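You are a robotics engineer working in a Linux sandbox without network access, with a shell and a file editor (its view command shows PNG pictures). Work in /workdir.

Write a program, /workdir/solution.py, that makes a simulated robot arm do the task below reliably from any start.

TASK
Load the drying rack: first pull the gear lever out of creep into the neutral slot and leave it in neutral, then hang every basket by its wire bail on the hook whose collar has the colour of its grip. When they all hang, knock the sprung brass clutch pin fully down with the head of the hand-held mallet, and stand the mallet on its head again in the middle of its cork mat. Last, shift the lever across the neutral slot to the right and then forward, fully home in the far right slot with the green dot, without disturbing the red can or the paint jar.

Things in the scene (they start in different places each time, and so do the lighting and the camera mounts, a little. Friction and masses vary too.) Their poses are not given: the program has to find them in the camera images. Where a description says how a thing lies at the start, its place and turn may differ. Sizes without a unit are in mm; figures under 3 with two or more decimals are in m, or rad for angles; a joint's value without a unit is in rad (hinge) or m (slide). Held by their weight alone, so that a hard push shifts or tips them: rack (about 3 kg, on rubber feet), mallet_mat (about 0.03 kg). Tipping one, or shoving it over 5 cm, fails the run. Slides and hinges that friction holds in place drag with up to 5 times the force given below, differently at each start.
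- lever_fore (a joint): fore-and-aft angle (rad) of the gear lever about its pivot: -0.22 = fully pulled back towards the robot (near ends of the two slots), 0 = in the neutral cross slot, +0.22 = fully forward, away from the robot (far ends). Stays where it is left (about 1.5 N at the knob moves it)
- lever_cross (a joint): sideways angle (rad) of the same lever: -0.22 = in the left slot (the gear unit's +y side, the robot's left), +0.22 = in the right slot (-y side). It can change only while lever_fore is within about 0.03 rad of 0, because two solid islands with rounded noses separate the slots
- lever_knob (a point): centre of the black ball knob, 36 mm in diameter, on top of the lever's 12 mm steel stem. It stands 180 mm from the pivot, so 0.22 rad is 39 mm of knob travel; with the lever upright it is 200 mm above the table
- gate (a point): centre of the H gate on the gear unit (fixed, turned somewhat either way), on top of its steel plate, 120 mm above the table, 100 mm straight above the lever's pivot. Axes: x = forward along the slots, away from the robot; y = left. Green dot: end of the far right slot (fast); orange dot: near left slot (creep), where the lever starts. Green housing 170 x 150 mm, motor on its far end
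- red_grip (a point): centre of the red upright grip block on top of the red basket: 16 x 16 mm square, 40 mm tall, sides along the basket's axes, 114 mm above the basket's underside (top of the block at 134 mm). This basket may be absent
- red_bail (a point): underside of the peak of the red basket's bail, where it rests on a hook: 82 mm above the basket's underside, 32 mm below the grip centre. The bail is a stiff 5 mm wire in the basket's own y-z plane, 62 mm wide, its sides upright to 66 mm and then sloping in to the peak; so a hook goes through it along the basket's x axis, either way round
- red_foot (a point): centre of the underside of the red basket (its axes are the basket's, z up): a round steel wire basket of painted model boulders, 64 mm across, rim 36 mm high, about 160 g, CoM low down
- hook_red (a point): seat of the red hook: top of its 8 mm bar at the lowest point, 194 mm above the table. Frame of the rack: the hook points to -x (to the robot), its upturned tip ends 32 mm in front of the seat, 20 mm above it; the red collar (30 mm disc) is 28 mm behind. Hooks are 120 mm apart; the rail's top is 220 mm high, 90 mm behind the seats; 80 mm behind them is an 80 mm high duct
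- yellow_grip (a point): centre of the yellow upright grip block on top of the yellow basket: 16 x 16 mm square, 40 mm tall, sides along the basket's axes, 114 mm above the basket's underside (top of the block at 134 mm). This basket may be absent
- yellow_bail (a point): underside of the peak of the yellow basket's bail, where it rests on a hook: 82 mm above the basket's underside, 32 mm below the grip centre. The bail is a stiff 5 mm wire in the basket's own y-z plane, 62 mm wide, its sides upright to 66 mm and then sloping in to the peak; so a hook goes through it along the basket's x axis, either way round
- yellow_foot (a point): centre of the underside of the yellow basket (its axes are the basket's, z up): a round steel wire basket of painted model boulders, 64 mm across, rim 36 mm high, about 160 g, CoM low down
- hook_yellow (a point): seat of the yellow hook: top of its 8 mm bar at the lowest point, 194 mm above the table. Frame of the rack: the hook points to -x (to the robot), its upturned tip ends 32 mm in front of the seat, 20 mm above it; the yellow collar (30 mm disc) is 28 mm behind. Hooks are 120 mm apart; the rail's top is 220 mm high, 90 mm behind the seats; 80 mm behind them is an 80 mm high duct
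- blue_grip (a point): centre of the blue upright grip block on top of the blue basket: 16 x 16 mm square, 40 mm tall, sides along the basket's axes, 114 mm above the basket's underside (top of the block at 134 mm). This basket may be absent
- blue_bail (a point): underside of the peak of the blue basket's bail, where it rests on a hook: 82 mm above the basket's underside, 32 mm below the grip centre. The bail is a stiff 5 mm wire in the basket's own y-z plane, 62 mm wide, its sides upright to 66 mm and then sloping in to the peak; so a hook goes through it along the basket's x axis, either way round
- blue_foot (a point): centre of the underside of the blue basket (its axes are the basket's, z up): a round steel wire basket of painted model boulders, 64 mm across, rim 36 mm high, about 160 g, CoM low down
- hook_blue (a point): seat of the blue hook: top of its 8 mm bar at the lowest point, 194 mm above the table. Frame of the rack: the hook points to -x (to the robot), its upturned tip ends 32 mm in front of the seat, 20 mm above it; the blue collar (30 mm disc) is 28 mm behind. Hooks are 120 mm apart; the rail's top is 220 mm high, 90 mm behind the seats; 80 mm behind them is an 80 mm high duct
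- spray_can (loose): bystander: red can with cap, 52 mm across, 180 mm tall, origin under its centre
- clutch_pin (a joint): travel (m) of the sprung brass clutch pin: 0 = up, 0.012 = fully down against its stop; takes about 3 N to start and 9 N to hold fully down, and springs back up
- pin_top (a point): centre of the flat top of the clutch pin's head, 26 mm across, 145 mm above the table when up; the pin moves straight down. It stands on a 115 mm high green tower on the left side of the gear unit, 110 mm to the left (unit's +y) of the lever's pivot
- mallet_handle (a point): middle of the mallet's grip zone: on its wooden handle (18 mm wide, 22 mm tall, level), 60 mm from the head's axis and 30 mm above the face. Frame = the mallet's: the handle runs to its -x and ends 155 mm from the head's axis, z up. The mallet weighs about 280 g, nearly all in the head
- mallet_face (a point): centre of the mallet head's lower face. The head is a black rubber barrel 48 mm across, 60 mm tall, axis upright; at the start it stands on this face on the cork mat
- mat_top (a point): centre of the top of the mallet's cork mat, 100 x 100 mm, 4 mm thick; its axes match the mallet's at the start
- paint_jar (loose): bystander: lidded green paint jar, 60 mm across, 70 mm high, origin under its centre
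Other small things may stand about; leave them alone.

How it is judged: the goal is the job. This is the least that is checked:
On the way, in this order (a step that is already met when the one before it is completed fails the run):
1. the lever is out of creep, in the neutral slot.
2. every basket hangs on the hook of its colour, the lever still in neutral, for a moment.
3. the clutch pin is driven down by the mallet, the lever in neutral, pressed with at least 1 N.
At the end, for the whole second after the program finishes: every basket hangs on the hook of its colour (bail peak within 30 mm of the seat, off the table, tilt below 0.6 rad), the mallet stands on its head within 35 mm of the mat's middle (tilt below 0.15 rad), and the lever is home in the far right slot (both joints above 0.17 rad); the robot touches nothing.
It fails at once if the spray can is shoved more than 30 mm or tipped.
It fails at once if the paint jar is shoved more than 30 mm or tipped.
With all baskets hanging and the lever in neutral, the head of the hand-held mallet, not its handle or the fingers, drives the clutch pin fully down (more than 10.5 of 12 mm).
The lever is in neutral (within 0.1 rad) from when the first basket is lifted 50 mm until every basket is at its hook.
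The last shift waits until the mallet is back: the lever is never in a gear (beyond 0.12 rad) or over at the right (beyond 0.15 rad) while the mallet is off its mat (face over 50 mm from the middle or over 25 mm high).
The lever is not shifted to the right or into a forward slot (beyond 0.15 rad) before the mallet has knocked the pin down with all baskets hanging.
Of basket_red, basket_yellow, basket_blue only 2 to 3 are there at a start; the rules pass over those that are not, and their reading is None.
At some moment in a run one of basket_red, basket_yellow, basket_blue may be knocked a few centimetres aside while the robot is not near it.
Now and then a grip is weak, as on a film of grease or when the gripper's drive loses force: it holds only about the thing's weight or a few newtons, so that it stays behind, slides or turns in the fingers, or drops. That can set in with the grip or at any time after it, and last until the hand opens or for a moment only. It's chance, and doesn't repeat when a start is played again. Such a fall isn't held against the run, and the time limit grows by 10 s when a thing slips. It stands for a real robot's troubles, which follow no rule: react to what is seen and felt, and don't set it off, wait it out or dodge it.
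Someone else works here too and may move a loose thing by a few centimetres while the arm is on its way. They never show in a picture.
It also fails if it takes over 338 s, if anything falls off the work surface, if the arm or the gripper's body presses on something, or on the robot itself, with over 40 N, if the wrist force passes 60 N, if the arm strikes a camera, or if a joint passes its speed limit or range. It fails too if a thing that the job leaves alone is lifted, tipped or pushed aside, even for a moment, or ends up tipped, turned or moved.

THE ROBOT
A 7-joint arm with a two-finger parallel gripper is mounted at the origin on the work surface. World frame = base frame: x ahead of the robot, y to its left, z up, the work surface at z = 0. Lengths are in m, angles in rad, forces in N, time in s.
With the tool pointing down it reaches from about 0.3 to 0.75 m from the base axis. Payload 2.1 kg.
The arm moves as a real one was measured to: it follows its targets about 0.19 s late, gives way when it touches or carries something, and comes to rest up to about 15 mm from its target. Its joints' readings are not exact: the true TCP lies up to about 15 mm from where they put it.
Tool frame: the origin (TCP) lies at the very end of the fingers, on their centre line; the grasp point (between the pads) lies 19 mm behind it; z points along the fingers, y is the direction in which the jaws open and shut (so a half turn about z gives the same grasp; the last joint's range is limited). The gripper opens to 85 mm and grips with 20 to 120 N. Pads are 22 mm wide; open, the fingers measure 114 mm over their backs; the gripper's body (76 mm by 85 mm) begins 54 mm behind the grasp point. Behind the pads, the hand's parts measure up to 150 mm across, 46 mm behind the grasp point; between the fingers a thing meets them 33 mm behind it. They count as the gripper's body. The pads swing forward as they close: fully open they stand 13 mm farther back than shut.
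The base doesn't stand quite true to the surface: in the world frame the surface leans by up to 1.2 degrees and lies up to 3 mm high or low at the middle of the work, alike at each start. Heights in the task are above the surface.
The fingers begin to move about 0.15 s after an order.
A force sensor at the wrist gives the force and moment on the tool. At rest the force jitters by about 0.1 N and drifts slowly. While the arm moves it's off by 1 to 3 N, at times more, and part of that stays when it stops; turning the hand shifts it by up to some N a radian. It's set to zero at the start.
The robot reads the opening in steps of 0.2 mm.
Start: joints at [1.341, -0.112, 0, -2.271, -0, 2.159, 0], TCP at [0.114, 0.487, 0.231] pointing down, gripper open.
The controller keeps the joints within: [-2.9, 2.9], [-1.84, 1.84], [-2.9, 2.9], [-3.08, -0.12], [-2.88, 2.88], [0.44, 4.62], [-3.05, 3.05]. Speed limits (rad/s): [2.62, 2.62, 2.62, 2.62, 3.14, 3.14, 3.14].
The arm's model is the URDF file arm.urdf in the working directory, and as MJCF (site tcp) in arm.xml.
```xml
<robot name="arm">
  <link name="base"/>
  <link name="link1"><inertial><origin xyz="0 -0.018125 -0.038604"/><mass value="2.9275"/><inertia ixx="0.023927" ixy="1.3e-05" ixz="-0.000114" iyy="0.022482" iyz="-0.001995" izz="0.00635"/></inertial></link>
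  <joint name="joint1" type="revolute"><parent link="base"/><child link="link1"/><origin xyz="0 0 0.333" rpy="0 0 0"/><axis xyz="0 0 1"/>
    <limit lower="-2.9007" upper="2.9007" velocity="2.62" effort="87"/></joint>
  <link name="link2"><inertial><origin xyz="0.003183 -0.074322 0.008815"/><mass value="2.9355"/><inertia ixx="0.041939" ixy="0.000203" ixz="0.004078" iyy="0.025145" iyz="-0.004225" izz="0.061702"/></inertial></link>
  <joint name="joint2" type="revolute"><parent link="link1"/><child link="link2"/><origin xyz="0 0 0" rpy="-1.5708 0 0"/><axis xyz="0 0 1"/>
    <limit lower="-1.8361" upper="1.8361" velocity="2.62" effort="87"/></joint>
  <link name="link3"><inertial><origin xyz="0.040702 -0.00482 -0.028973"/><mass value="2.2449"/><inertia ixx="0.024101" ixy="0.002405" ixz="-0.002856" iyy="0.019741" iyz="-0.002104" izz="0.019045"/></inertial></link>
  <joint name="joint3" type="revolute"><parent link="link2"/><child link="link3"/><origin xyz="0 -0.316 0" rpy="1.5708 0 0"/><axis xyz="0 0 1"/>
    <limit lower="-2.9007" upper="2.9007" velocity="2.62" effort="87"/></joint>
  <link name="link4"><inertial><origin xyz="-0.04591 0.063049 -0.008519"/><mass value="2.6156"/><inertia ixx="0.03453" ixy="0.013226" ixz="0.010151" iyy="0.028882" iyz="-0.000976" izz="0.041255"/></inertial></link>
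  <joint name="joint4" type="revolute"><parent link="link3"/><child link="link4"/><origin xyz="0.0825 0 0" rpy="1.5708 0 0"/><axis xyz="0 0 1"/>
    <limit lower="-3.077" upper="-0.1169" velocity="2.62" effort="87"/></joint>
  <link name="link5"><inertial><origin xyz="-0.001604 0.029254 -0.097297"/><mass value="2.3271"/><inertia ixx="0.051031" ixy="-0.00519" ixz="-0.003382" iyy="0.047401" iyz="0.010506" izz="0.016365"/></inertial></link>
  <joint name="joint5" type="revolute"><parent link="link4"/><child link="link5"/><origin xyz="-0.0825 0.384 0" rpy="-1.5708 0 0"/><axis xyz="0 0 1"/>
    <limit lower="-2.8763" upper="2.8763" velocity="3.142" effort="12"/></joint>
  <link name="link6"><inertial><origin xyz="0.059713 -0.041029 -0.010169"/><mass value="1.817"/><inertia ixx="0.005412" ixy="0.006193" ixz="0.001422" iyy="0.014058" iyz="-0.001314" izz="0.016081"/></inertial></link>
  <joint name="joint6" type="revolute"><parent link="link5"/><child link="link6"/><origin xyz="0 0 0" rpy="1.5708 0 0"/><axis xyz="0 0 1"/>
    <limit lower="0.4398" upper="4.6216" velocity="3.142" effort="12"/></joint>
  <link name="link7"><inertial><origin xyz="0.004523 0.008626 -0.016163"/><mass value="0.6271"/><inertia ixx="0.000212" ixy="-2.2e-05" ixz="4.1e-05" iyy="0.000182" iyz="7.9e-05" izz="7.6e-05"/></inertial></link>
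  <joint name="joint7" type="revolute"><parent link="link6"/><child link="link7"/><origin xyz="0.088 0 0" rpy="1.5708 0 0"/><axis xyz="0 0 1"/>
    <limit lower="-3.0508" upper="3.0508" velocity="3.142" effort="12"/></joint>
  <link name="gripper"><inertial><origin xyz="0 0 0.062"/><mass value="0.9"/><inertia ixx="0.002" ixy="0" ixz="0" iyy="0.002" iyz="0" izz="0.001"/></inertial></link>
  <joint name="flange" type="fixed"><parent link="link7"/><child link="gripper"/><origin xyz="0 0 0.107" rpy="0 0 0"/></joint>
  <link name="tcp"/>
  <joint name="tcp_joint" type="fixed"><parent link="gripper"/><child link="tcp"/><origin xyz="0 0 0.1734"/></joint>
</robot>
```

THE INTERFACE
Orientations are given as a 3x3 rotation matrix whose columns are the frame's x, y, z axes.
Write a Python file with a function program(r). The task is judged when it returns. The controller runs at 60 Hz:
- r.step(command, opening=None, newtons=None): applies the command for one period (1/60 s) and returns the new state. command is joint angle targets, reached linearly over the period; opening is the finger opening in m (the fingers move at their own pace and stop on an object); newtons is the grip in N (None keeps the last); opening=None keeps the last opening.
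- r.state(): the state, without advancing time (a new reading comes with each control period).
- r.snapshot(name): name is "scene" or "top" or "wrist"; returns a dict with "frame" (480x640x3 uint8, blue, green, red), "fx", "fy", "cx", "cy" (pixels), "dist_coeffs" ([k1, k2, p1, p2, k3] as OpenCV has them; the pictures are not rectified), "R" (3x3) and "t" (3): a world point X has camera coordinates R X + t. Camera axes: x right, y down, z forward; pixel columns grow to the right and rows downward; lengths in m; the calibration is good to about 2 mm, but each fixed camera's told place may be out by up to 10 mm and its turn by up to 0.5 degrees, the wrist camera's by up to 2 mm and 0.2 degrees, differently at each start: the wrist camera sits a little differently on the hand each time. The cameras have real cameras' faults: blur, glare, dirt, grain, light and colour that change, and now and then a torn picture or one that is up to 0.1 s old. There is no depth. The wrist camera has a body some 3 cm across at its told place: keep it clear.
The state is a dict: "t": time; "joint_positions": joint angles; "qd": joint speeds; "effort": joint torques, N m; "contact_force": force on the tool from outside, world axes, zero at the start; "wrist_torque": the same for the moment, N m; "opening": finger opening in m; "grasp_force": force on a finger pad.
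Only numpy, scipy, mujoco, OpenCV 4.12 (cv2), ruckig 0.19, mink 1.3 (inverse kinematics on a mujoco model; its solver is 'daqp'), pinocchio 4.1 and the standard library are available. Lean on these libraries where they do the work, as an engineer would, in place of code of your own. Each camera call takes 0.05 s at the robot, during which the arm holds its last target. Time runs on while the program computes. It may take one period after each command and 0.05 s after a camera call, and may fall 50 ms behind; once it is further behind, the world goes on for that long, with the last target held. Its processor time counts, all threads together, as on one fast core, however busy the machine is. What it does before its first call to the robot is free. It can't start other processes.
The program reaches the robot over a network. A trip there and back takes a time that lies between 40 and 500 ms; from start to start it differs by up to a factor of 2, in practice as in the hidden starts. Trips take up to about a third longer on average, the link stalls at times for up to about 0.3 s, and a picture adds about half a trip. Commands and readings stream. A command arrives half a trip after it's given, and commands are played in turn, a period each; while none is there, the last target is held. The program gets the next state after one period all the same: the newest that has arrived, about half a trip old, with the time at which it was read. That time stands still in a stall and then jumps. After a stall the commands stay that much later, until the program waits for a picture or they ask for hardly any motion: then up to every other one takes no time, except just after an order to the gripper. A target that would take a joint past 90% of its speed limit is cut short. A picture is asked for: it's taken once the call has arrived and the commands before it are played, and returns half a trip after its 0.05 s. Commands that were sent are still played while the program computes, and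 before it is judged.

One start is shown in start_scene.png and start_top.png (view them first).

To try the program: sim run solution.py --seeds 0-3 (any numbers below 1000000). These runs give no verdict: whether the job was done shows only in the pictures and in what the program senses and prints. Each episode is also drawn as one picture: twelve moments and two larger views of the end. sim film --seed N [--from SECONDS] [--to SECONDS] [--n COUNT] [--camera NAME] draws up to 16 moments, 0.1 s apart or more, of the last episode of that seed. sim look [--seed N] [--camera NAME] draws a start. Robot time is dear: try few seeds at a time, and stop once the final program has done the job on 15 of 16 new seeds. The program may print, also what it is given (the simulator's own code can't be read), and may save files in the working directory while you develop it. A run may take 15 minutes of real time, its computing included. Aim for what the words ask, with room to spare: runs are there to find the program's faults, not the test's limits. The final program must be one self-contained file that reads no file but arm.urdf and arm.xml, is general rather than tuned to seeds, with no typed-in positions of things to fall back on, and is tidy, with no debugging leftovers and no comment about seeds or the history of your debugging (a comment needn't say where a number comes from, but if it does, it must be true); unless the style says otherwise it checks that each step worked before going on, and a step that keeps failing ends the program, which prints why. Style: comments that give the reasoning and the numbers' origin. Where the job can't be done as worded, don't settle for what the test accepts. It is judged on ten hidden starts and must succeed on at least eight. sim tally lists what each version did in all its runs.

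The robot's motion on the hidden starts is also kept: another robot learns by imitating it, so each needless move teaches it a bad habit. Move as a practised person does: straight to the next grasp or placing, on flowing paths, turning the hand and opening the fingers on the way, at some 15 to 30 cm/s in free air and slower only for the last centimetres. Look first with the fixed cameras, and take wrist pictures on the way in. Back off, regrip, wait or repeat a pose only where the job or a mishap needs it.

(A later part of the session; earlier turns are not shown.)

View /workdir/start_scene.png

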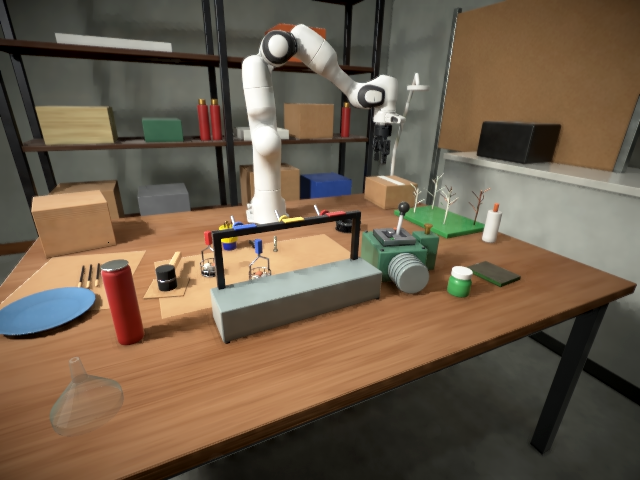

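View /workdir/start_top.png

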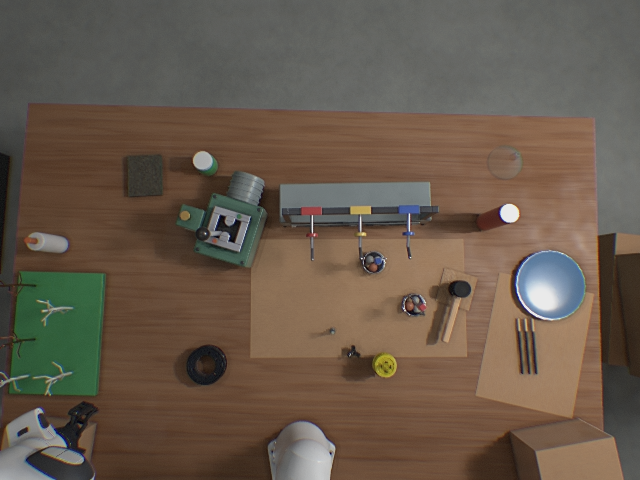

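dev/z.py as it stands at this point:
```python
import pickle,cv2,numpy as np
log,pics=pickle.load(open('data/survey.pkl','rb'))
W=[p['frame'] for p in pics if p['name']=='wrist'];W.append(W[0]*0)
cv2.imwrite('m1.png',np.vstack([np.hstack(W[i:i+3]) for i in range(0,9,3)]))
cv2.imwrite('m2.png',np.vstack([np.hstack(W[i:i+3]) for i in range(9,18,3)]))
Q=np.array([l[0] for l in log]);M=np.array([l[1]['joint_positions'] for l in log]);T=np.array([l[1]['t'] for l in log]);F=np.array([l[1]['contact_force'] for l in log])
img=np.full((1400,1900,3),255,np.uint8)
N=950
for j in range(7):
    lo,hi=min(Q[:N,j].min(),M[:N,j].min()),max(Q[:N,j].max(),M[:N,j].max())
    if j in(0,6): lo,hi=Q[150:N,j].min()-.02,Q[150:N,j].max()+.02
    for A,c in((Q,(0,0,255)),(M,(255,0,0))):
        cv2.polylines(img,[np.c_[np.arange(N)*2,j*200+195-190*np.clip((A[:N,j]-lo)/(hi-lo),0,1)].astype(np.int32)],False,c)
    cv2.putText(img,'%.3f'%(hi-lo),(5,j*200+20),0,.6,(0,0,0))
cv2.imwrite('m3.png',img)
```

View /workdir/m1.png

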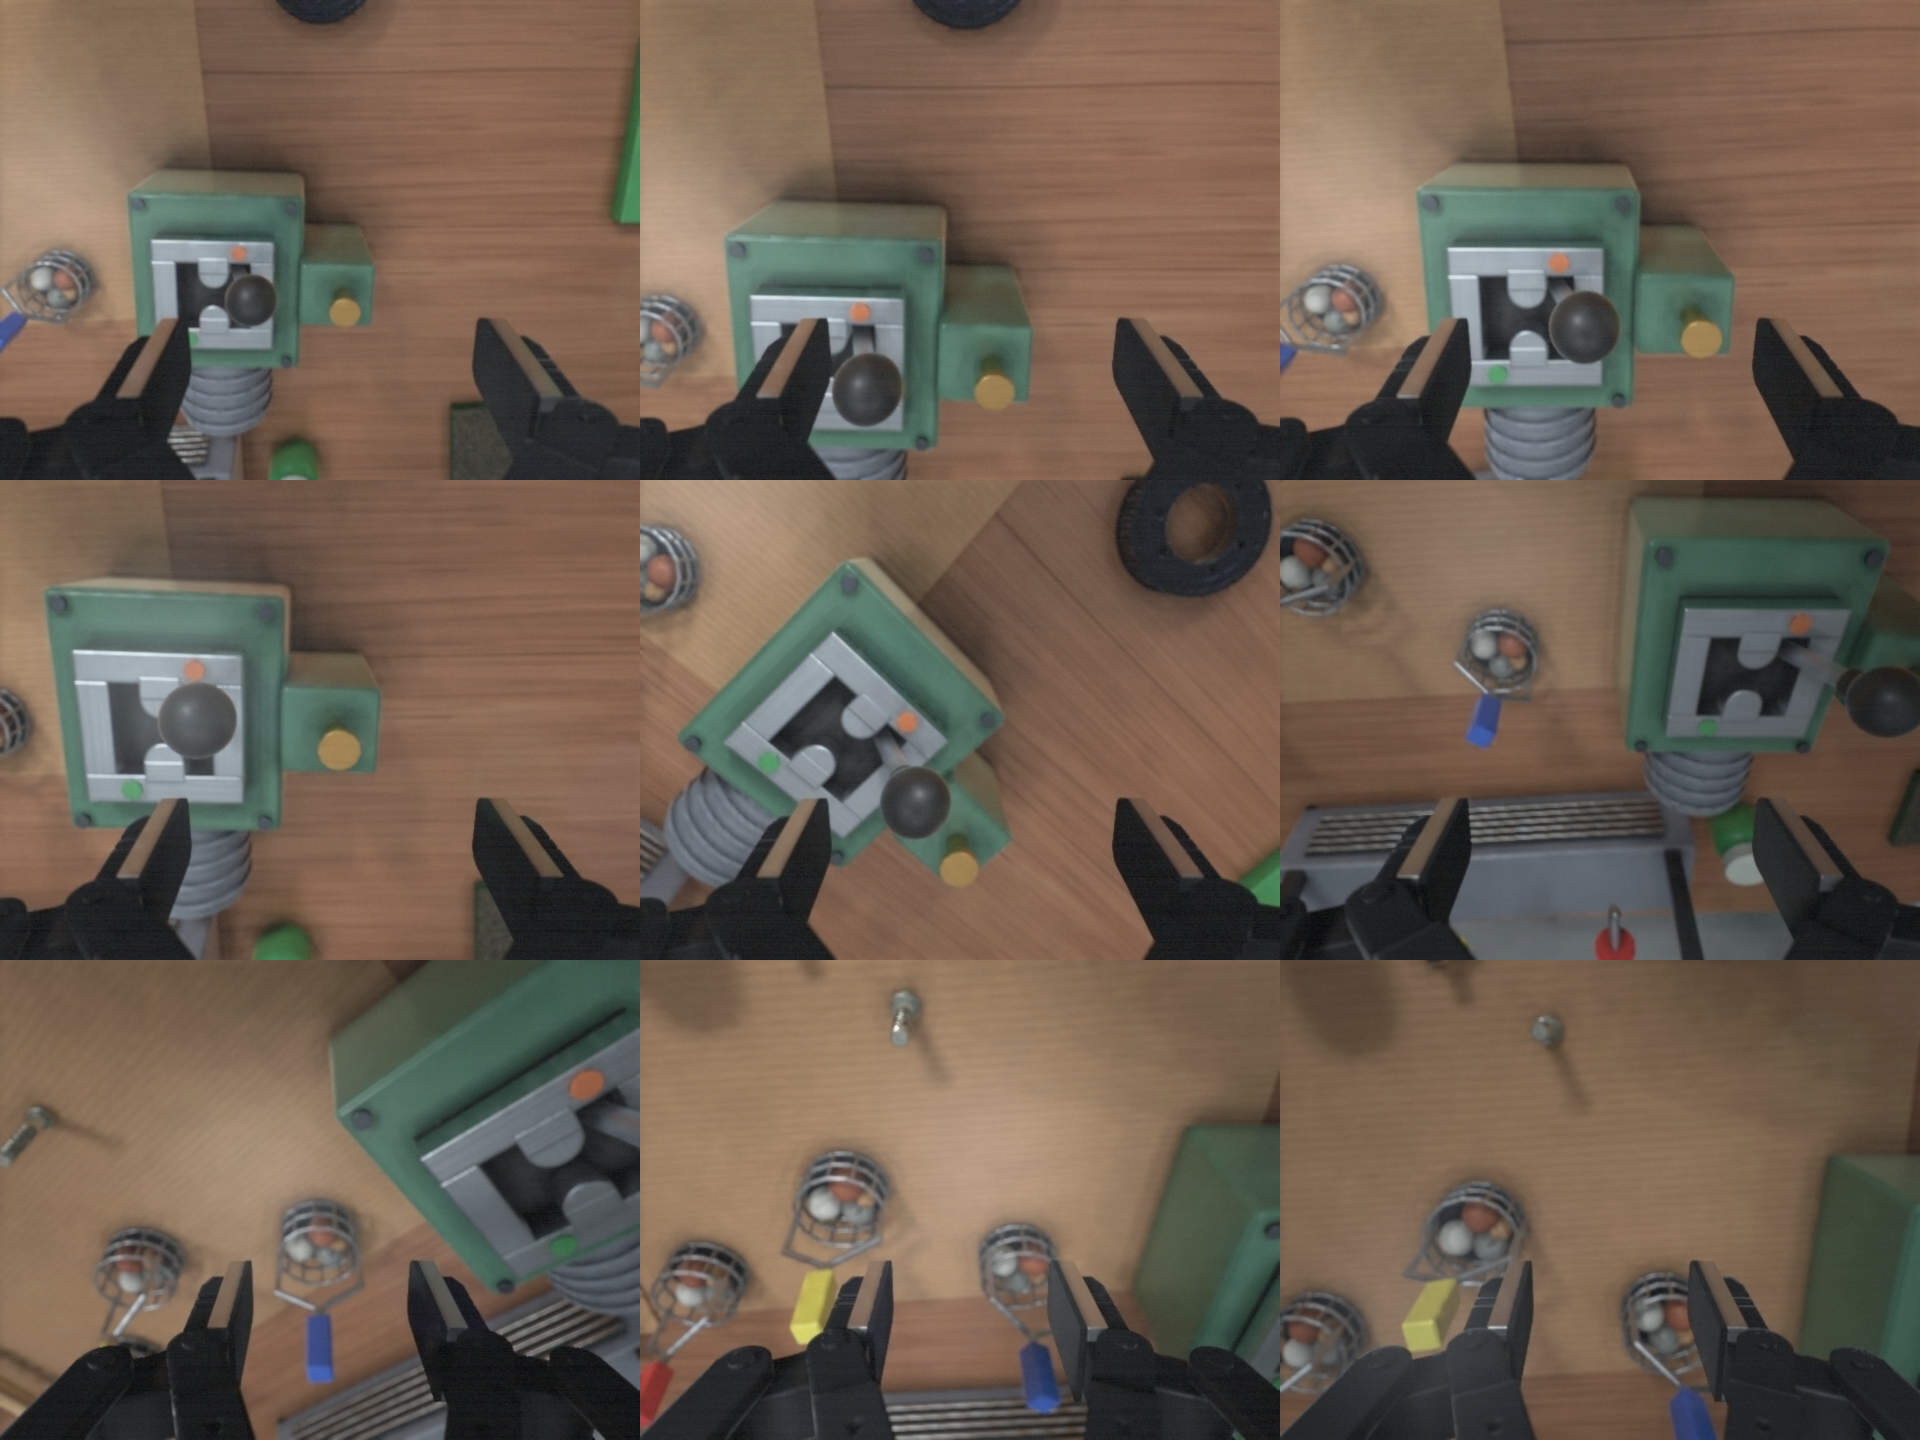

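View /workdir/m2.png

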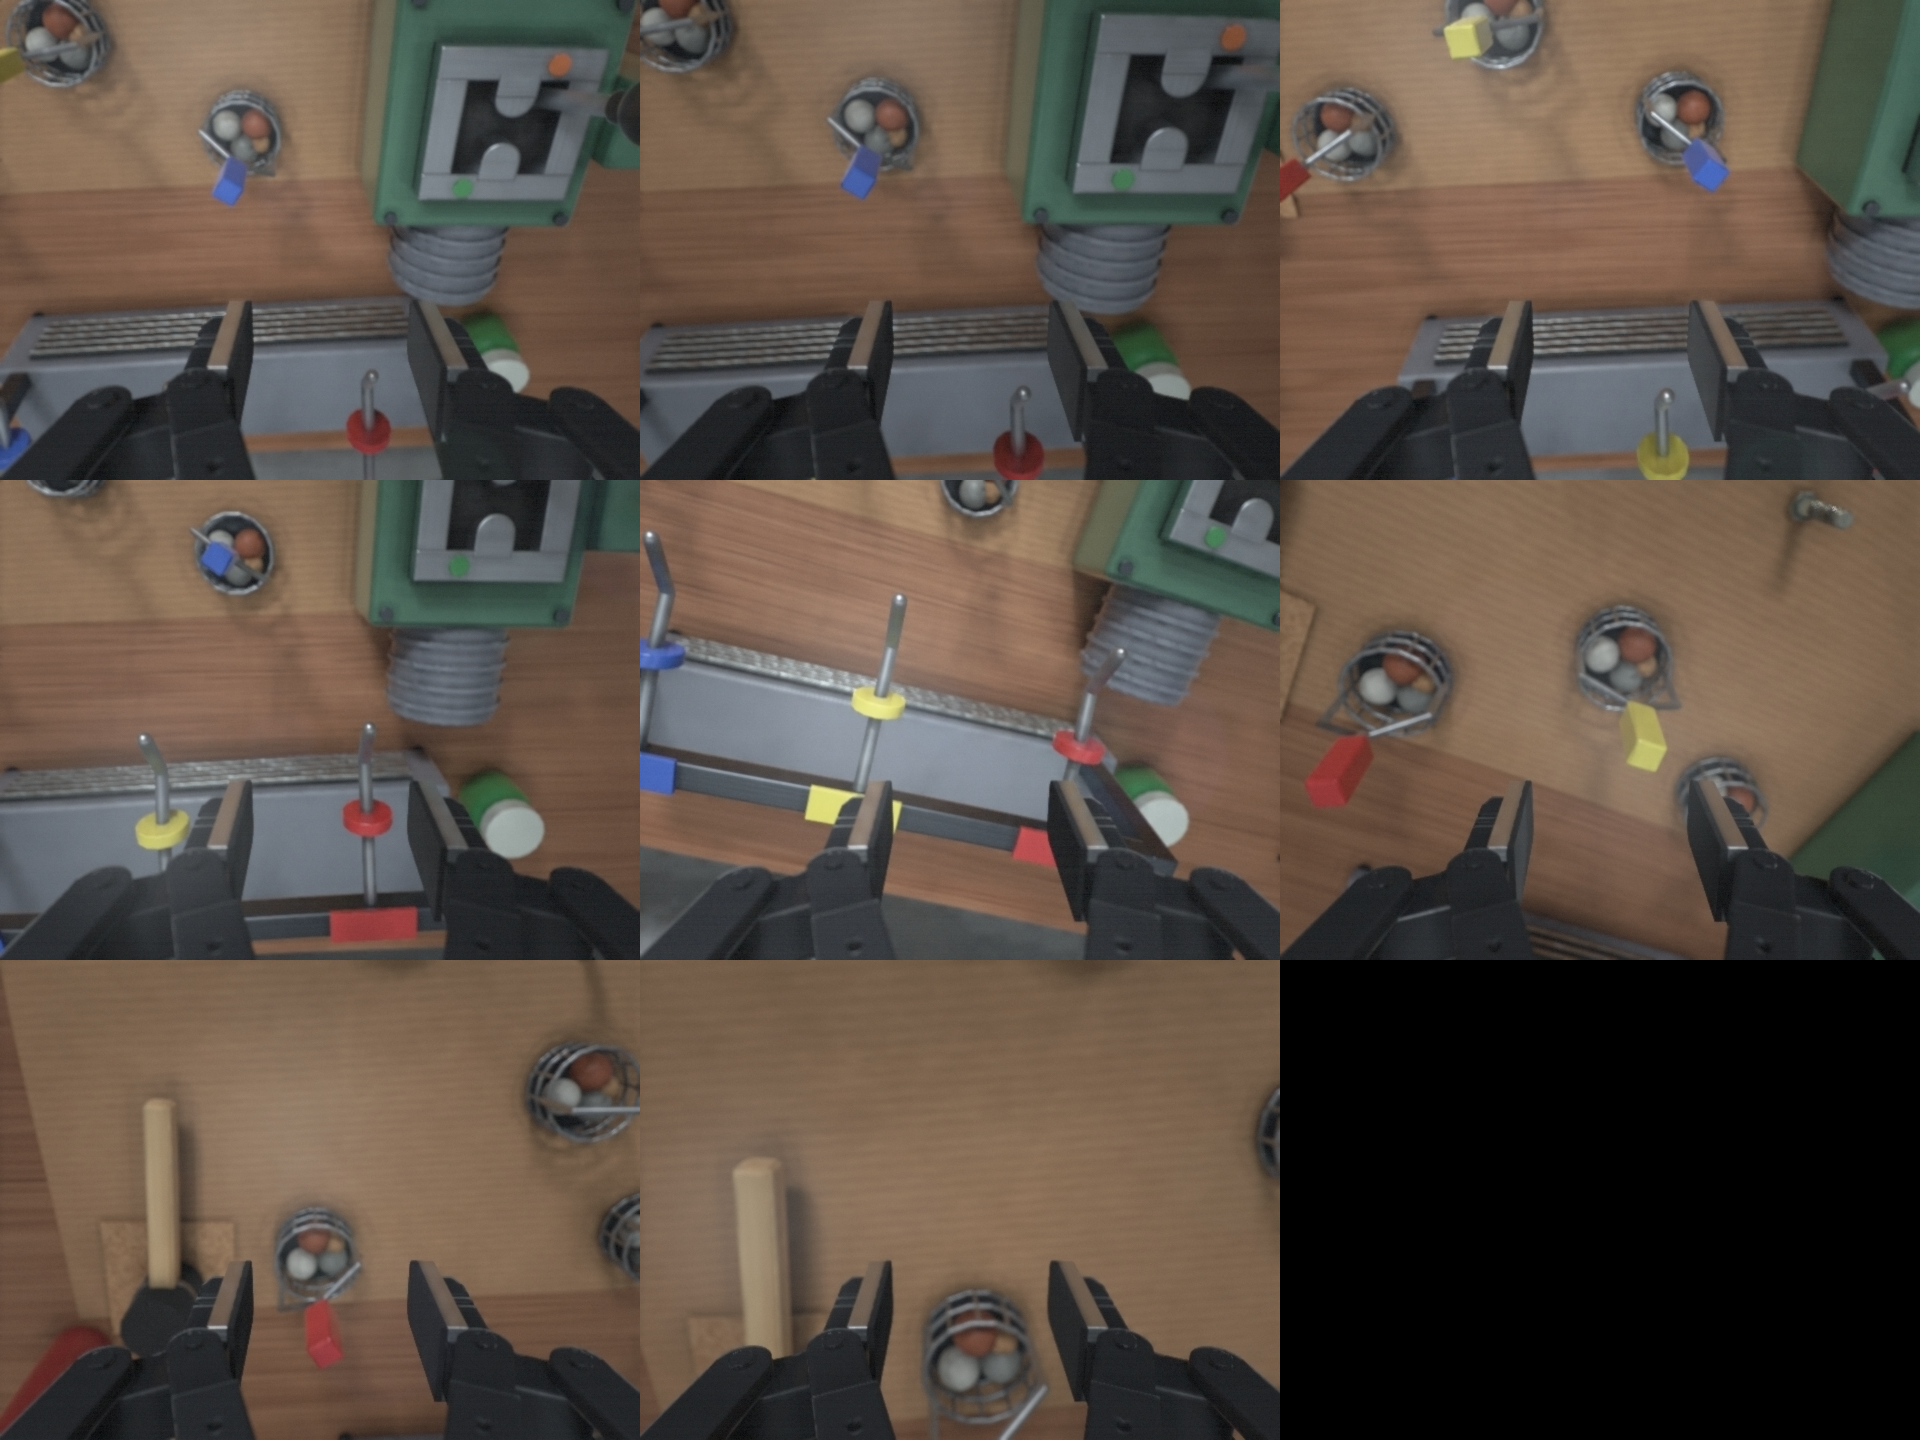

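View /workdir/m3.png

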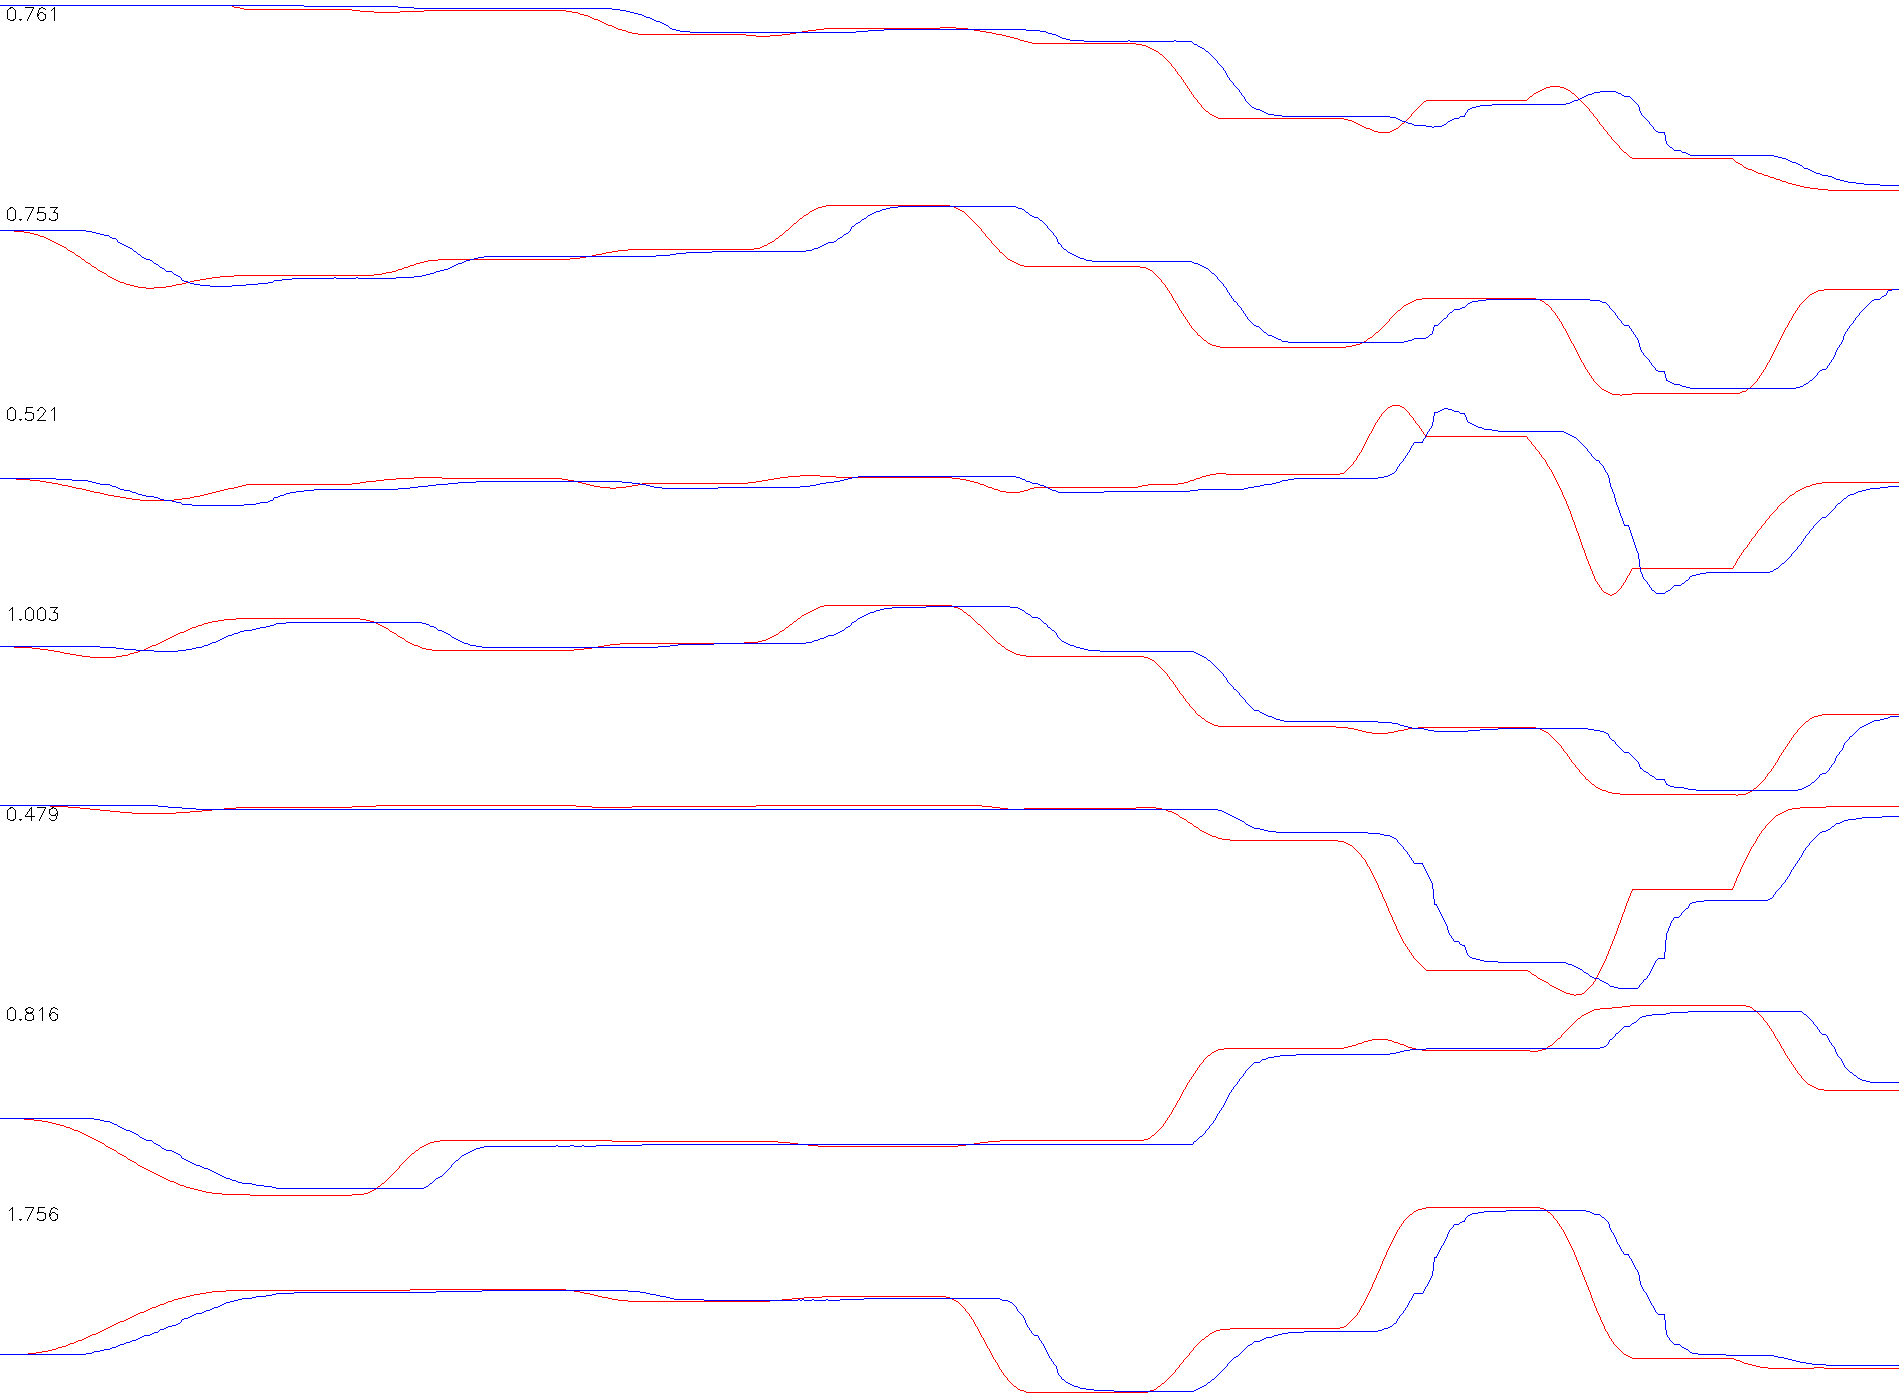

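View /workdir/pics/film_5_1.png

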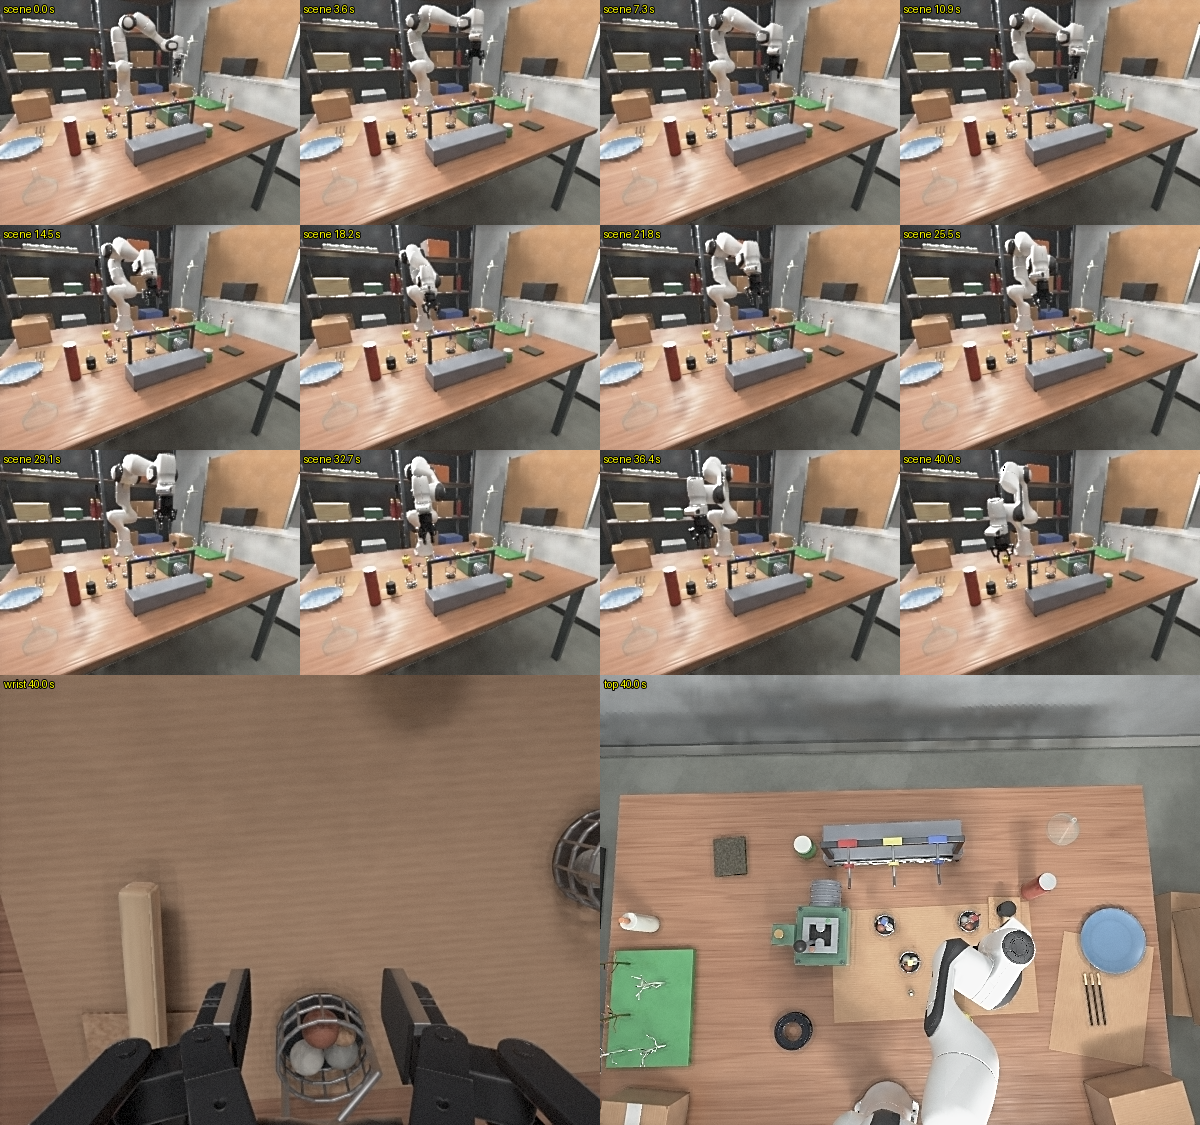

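```bash
cd /workdir; cat > dev/ident.py <<'E'
import pickle,numpy as np,mujoco
np.set_printoptions(precision=3,suppress=True,linewidth=170)
log,pics=pickle.load(open('data/survey.pkl','rb'))
m=mujoco.MjModel.from_xml_path('arm.xml');d=mujoco.MjData(m)
def dyn(q):
    d.qpos[:]=q;d.qvel[:]=0;mujoco.mj_forward(m,d);J=np.zeros((6,7));mujoco.mj_jacSite(m,d,J[:3],J[3:],0);return J,d.qfrc_bias.copy()
for back in (0,.1734):
  A=[];b=[]
  for p in pics:
    if p['name']!='wrist':continue
    c,s=log[p['i']-1];q=s['joint_positions'];J,g=dyn(q);e=c-q
    mujoco.mj_jac(m,d,J[:3],J[3:],d.site_xpos[0]-back*d.site_xmat[0].reshape(3,3)[:,2],m.nbody-1)
    tau=np.mean([l[1]['effort'] for l in log[p['i']-4:p['i']]],0)-g
    if back==0:print(tau)
    A.append(np.c_[np.diag(e),J[:3].T@J[:3]@e,J[3:].T@J[3:]@e,np.eye(7)]);b.append(tau)
  A=np.vstack(A);b=np.hstack(b);x=np.linalg.lstsq(A,b)[0];print(x,(A@x-b).reshape(-1,7).std(0))
# friction
V=np.array([l[1]['qd'] for l in log]);T=np.array([l[1]['effort']-dyn(l[1]['joint_positions'])[1] for l in log])
for j in range(7):
    print(j,[np.round(np.median(T[(V[:,j]>a)&(V[:,j]<b),j]),2).item() for a,b in((-.6,-.2),(-.2,-.05),(-.05,-.01),(.01,.05),(.05,.2),(.2,.6))])
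print(np.diff([l[1]['t'] for l in log[160:260]]))
E
python dev/ident.py
```

```text
[-0.245 -0.006  1.131  0.526  0.339 -0.902  0.321]
[ 0.182 -1.129  1.007 -0.435  0.591  0.695  0.355]
[ 0.042  0.151  1.024  0.339  0.238  0.639 -0.312]
[ 1.18  -0.037  0.808  0.292  0.638 -0.226  0.351]
[ 0.012 -1.06   0.966 -1.318  0.038  0.267 -0.348]
[-0.552 -1.125  0.581 -1.362 -0.712  0.655  0.342]
[ 1.032 -0.167 -0.317  0.113 -0.686 -0.183  0.355]
[-0.538 -0.953  0.374 -1.474  0.96   0.662 -0.338]
[-0.692 -0.493  0.54   0.026  0.968 -0.957 -0.315]
[ 0.892 -0.109 -0.368  0.296 -0.554 -0.813  0.297]
[ 0.899 -0.237 -0.422  0.185 -0.751  0.502  0.319]
[-0.681  0.135  0.356  0.165  0.993  0.415 -0.209]
[ 1.031 -0.443 -0.058  0.519 -0.421 -0.949  0.193]
[ 0.566  0.159  0.564  0.43  -0.395 -0.981 -0.355]
[-0.919 -1.516  0.294 -1.472  0.92   0.652 -0.335]
[-0.768 -0.06   0.111  0.133 -0.79  -0.976  0.361]
[-1.036 -1.118  0.049 -0.066 -0.783  0.641 -0.034]
[ 53.478  41.314  34.205  36.668  35.432  26.214  13.176 202.018   4.968   0.221  -0.301   0.269  -0.221   0.008  -0.043  -0.006] [0.208 0.096 0.226 0.112 0.035 0.049 0.064]
[ 41.71   26.539  47.452  23.037  34.911  25.83    9.284 457.689  15.355   0.149  -0.249   0.187  -0.227  -0.003  -0.065  -0.024] [0.083 0.063 0.081 0.096 0.024 0.02  0.014]
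0 [-0.52, -0.53, -0.71, 0.87, 0.34, 0.47]
1 [-1.54, -1.54, -1.51, 0.13, 0.6, 0.49]
2 [-1.72, -1.01, -0.52, 0.97, 1.2, 0.84]
3 [-1.32, -1.35, -1.25, 0.38, 0.39, 0.24]
4 [-0.77, -0.75, -0.71, 0.97, 0.95, 0.97]
5 [-0.94, -0.95, -0.94, 0.68, 0.68, 0.62]
6 [-0.35, -0.33, -0.34, 0.35, 0.34, 0.38]
[0.017 0.017 0.017 0.017 0.017 0.017 0.017 0.017 0.017 0.017 0.017 0.017 0.008 0.017 0.017 0.4   0.017 0.017 0.017 0.017 0.017 0.017 0.017 0.017 0.008 0.008 0.017 0.017
 0.017 0.017 0.033 0.017 0.017 0.017 0.008 0.008 0.017 0.017 0.017 0.017 0.017 0.017 0.017 0.017 0.017 0.017 0.017 0.017 0.017 0.017 0.025 0.017 0.017 0.017 0.025 0.017
 0.017 0.017 0.017 0.008 0.008 0.017 0.017 0.017 0.017 0.025 0.017 0.017 0.017 0.017 0.017 0.017 0.017 0.017 0.017 0.008 0.017 0.017 0.017 0.017 0.017 0.017 0.017 0.017
 0.017 0.025 0.017 0.017 0.017 0.017 0.008 0.017 0.017 0.017 0.017 0.033 0.017 0.017 0.017]
```

```bash
cd /workdir; cat > dev/z.py <<'E'
import pickle,cv2,numpy as np
log,pics=pickle.load(open('data/survey.pkl','rb'))
W=[p for p in pics if p['name']=='wrist']
def K(p):return np.array([[p['fx'],0,p['cx']],[0,p['fy'],p['cy']],[0,0,1]])
def proj(p,X): return cv2.projectPoints(X.reshape(-1,3),cv2.Rodrigues(np.array(p['R']))[0],np.array(p['t']),K(p),np.array(p['dist_coeffs']))[0].reshape(X.shape[:-1]+(2,))
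def ray(p,u):
    x=cv2.undistortPoints(np.array([[u]],float),K(p),np.array(p['dist_coeffs']))[0,0];R=np.array(p['R']);d=R.T@[*x,1];return -R.T@p['t'],d/np.linalg.norm(d)
def tri(obs):
    A=0;b=0;rs=[ray(W[i],(u%640,v%480)) for i,u,v in obs]
    for c,d in rs: P=np.eye(3)-np.outer(d,d);A=A+P;b=b+P@c
    x=np.linalg.solve(A,b);return np.round(x*1e3,1),[round(np.linalg.norm(np.cross(x-c,d))*1e3,1).item() for c,d in rs]
print('orange',tri([(0,239,254),(1,861,312),(2,1560,263),(3,194,671),(4,907,722),(5,1800,624),(6,587,1084),(9,560,64),(10,1234,37)]))
print('green',tri([(2,1497,375),(3,132,790),(4,769,762),(5,1707,727),(6,564,1245),(9,463,188),(10,1123,179),(12,459,566),(13,1215,537)]))
print('pin',tri([(0,345,311),(1,994,391),(2,1701,339),(3,339,749),(4,959,868)]))
print('knob',tri([(0,251,300),(1,866,388),(2,1584,327),(3,197,720),(4,915,802),(5,1885,702)]))
print('bolt near right',tri([(0,138,204),(1,738,250),(2,1430,203),(3,57,603),(4,849,584),(5,1663,556),(6,361,1119)]))
print('bolt far right',tri([(3,83,820),(4,693,744),(5,1641,746),(6,505,1286),(9,391,217),(10,1041,215),(12,387,613),(13,1125,567)]))
print('red collar',tri([(5,1615,946),(9,368,430),(10,1019,455),(12,367,818),(13,1078,746)]))
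print('red tip',tri([(5,1614,913),(9,371,378),(10,1023,395),(12,369,732),(13,1118,655)]))
print('y collar',tri([(11,1662,456),(12,162,829),(13,879,703)]))
print('y tip',tri([(11,1666,398),(12,146,741),(13,899,601)]))
def ortho(p,c,z):
    g=(np.arange(900)-450)*.00025;X=np.stack(np.broadcast_arrays(c[0]-g[:,None],c[1]-g[None,:],z),-1);uv=proj(p,X).astype(np.float32)
    I=cv2.remap(p['frame'],uv[...,0],uv[...,1],cv2.INTER_CUBIC);return cv2.convertScaleAbs(I,alpha=1.4)
cv2.imwrite('m1.png',np.hstack([ortho(W[4],(.49,.22),.12),ortho(W[13],(.68,.03),.222)]))
E
python dev/z.py
```

View /workdir/m1.png

```text
orange (array([469.1, 195.9, 119.3]), [5.8, 4.2, 2.3, 3.7, 2.7, 3.1, 4.4, 6.1, 6.2])
green (array([547.6, 149.4, 122.4]), [5.2, 5.5, 5.8, 2.0, 5.4, 2.5, 3.2, 6.5, 8.7])
pin (array([510.3, 284.1, 149.5]), [1.5, 1.7, 0.7, 0.7, 0.9])
knob (array([473.9, 213.7, 195.4]), [2.8, 1.6, 0.2, 1.4, 1.5, 5.1])
bolt near right (array([434.9, 110.5,  99.3]), [3.6, 3.1, 1.2, 2.6, 2.8, 4.5, 4.4])
bolt far right (array([581.2, 105.9, 105. ]), [5.8, 7.2, 2.2, 5.0, 2.5, 2.2, 5.8, 8.6])
red collar (array([682.3,  81.7, 208.2]), [4.7, 1.5, 2.3, 3.3, 5.5])
red tip (array([623. ,  78.7, 216.9]), [4.2, 1.6, 2.1, 2.7, 5.4])
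y collar (array([686.2, -41. , 209.4]), [3.8, 2.4, 1.9])
y tip (array([626.1, -43.1, 218.2]), [2.8, 1.8, 2.4])
```

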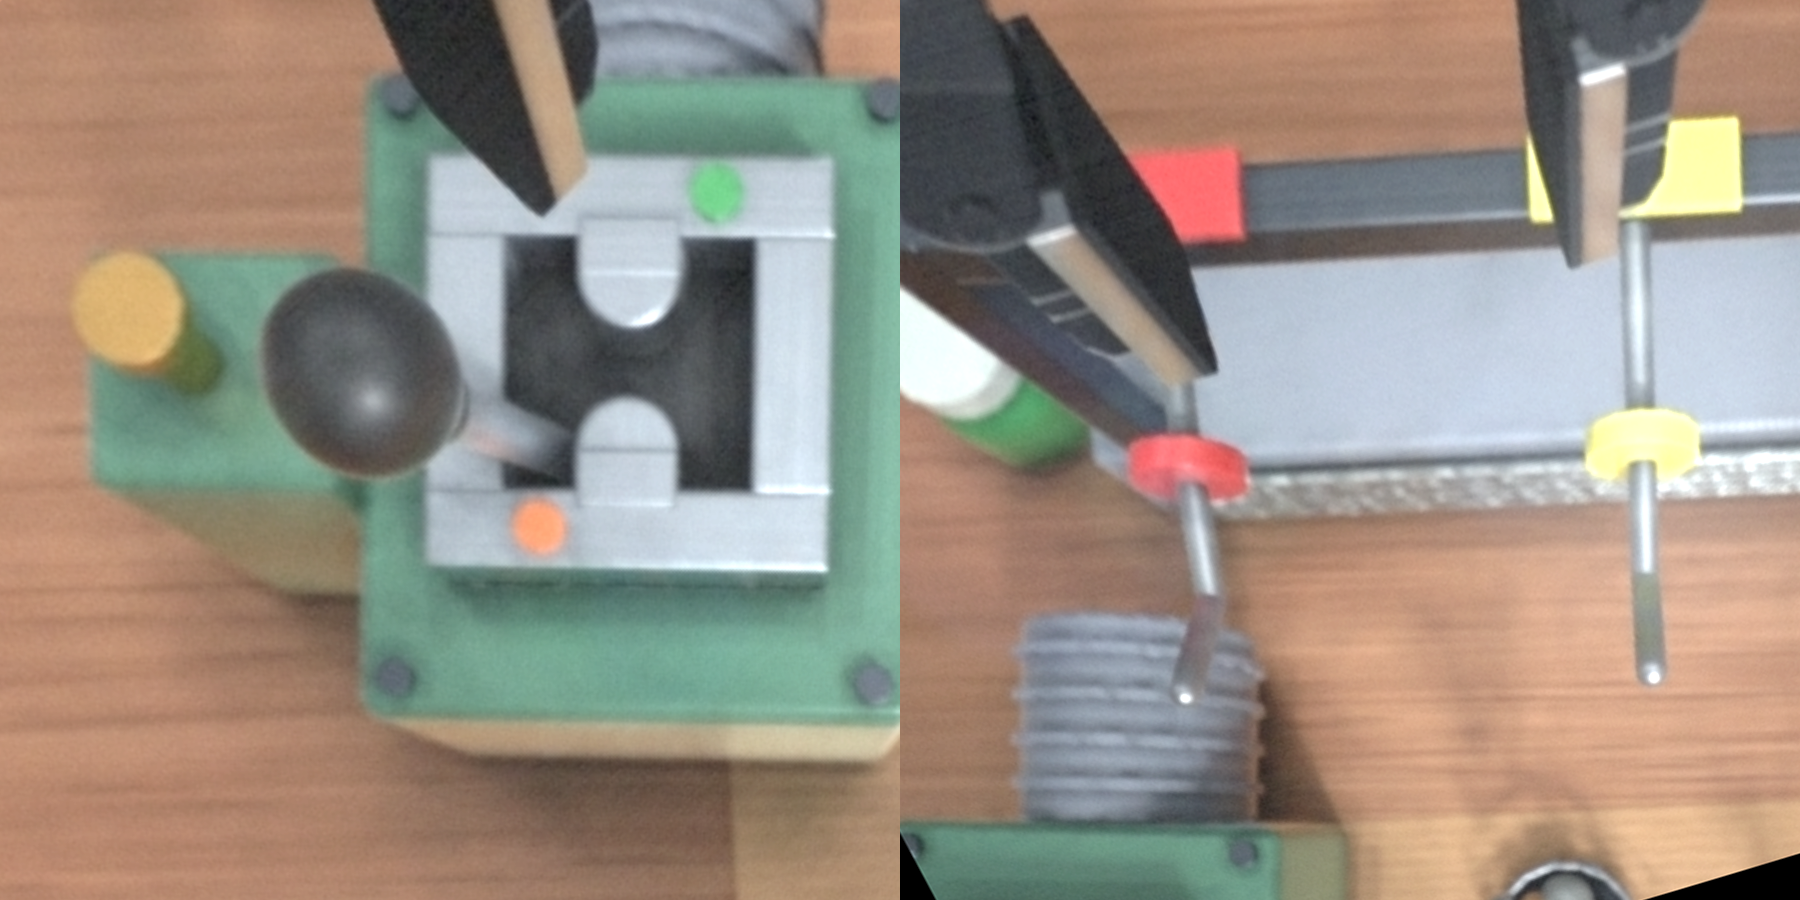

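```bash
cd /workdir; cat > dev/ba.py <<'E'
import pickle,cv2,numpy as np,mujoco
from scipy.optimize import least_squares
from scipy.spatial.transform import Rotation as Rot
np.set_printoptions(precision=4,suppress=True,linewidth=170)
log,pics=pickle.load(open('data/survey.pkl','rb'))
W=[p for p in pics if p['name']=='wrist']
m=mujoco.MjModel.from_xml_path('arm.xml');d=mujoco.MjData(m)
def fk(q):
    d.qpos[:]=q;mujoco.mj_forward(m,d);return d.site_xpos[0].copy(),d.site_xmat[0].reshape(3,3).copy()
for p in W:
    x,R=fk(p['state']['joint_positions']);Rc=np.array(p['R']);C=-Rc.T@p['t'];c0=R.T@(C-x);R0=R.T@Rc.T;p['g']=d.qfrc_bias.copy();p['tau']=p['state']['effort']
    print(c0*1e3,Rot.from_matrix(R0).as_rotvec())
O=[[(0,239,254),(1,861,312),(2,1560,263),(3,194,671),(4,907,722),(5,1800,624),(6,587,1084),(9,560,64),(10,1234,37)],
[(2,1497,375),(3,132,790),(4,769,762),(5,1707,727),(6,564,1245),(9,463,188),(10,1123,179),(12,459,566),(13,1215,537)],
[(0,345,311),(1,994,391),(2,1701,339),(3,339,749),(4,959,868)],
[(0,251,300),(1,866,388),(2,1584,327),(3,197,720),(4,915,802),(5,1885,702)],
[(0,138,204),(1,738,250),(2,1430,203),(3,57,603),(4,849,584),(5,1663,556),(6,361,1119)],
[(3,83,820),(4,693,744),(5,1641,746),(6,505,1286),(9,391,217),(10,1041,215),(12,387,613),(13,1125,567)],
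[(5,1615,946),(9,368,430),(10,1019,455),(12,367,818),(13,1078,746)],
[(5,1614,913),(9,371,378),(10,1023,395),(12,369,732),(13,1118,655)],
[(11,1662,456),(12,162,829),(13,879,703)],[(11,1666,398),(12,146,741),(13,899,601)],
[(5,1484,720),(6,320,1349),(7,1039,1378),(9,230,182),(10,860,173),(11,1705,165),(12,217,557)],
[(7,814,1308),(8,1431,1314),(11,1468,37),(14,1643,736)]]
p=W[0];K=np.array([[p['fx'],0,p['cx']],[0,p['fy'],p['cy']],[0,0,1]])
obs=[(k,i,cv2.undistortPoints(np.array([[[u%640,v%480]]],float),K,np.array(p['dist_coeffs']))[0,0]) for k,o in enumerate(O) for i,u,v in o]
X0=np.array([[469,196,119],[547,149,122],[510,284,149],[474,214,195],[435,110,99],[581,106,105],[682,82,208],[623,79,217],[686,-41,209],[626,-43,218],[540,-5,114],[460,-135,114]])/1e3
def run(use):
  def f(x):
    X=x[:36].reshape(-1,3);a=x[36:];P=[]
    for p in W:
        t,R=fk(p['state']['joint_positions']+a[:7]*.01*use[0]+use[1]*a[13:20]*.003*np.tanh(p['tau']/.2)+use[2]*a[20:27]*3e-4*p['tau']);P.append((t+R@(c0+a[7:10]*.0015),R@R0@Rot.from_rotvec(a[10:13]*.003).as_matrix()))
    r=[]
    for k,i,u in obs:
        y=P[i][1].T@(X[k]-P[i][0]);r+=list((y[:2]/y[2]*(1+a[27]*.005*use[3])-u)*485)
    return np.r_[r,a]
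  s=least_squares(f,np.r_[X0.ravel(),np.zeros(28)]);print(use,s.fun[:-28].std(),s.x[36:].round(1));return s
for u in([0,0,0,0],[1,0,0,0],[1,1,0,0],[1,0,1,0],[1,1,1,1]): s=run(u)
print(s.x[:36].reshape(-1,3)*1e3)
E
python dev/ba.py
```

```text
[ -81.8049    8.2486 -142.5564] [-0.2546  0.2549 -1.5542]
[ -81.8198    8.24   -142.5512] [-0.2546  0.2548 -1.5542]
[ -81.8105    8.2488 -142.5525] [-0.2546  0.2548 -1.5542]
[ -81.8089    8.2441 -142.5702] [-0.2546  0.2549 -1.5542]
[ -81.8004    8.2271 -142.5689] [-0.2546  0.2548 -1.5542]
[ -81.805     8.2498 -142.5644] [-0.2546  0.2549 -1.5542]
[ -81.8007    8.2584 -142.5515] [-0.2546  0.2549 -1.5542]
[ -81.8153    8.2446 -142.5568] [-0.2546  0.2548 -1.554 ]
[ -81.7979    8.245  -142.568 ] [-0.2546  0.2549 -1.5542]
[ -81.8062    8.257  -142.5677] [-0.2546  0.2549 -1.5542]
[ -81.8056    8.237  -142.5503] [-0.2546  0.2548 -1.5542]
[ -81.8037    8.2561 -142.5613] [-0.2546  0.2548 -1.5541]
[ -81.8039    8.2602 -142.5317] [-0.2546  0.2548 -1.5542]
[ -81.8075    8.2476 -142.5745] [-0.2546  0.2549 -1.5541]
[ -81.7995    8.234  -142.5482] [-0.2545  0.2549 -1.5542]
[ -81.8053    8.2514 -142.5504] [-0.2546  0.2548 -1.5542]
[ -81.8108    8.2407 -142.5676] [-0.2546  0.2549 -1.5542]
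[0, 0, 0, 0] 1.3532330803869896 [ 0.   0.   0.  -0.  -0.  -0.  -0.   2.1  0.1 -0.5  2.4  0.6 12.8  0.   0.   0.   0.   0.   0.   0.   0.   0.   0.   0.   0.   0.   0.   0. ]
[1, 0, 0, 0] 0.6167151419819499 [ 0.   0.5  0.1 -0.6  1.8 -0.2  1.4 -0.8 -0.8  0.5 -0.1  0.6  0.5  0.   0.   0.   0.   0.   0.   0.   0.   0.   0.   0.   0.   0.   0.   0. ]
[1, 1, 0, 0] 0.6094324640931407 [ 0.   0.6  0.2 -0.6  1.8 -0.1  1.5 -0.9 -0.9  0.5 -0.   0.5  0.5 -0.1 -0.2 -0.  -0.2  0.  -0.   0.   0.   0.   0.   0.   0.   0.   0.   0. ]
[1, 0, 1, 0] 0.5526342582312597 [-0.   0.3  0.1 -0.4  1.9 -0.5  1.3 -0.7 -1.  -0.1 -0.1  0.5  0.4  0.  -0.  -0.  -0.  -0.  -0.   0.  -0.6 -0.7  0.1 -0.8 -0.2 -0.1  0.   0. ]
[1, 1, 1, 1] 0.5469857819547147 [ 0.   0.3  0.2 -0.4  2.  -0.4  1.3 -0.7 -1.  -0.1 -0.1  0.5  0.4 -0.1 -0.1  0.1 -0.1 -0.1 -0.1  0.  -0.1 -0.7 -0.2 -0.8 -0.3 -0.1 -0.  -0.1]
[[ 455.234   199.3247  116.7363]
 [ 534.1751  153.8566  117.3598]
 [ 498.6959  285.9376  137.964 ]
 [ 461.7252  216.1664  187.8826]
 [ 417.8796  116.3808   98.0633]
 [ 566.3683  110.9042   99.1849]
 [ 672.5832   85.7062  196.5188]
 [ 614.0602   83.8222  206.2179]
 [ 675.3357  -33.7855  197.2694]
 [ 616.0557  -34.9455  207.4026]
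 [ 526.4227   -3.1157  114.2283]
 [ 451.1083 -133.1013  114.574 ]]
```

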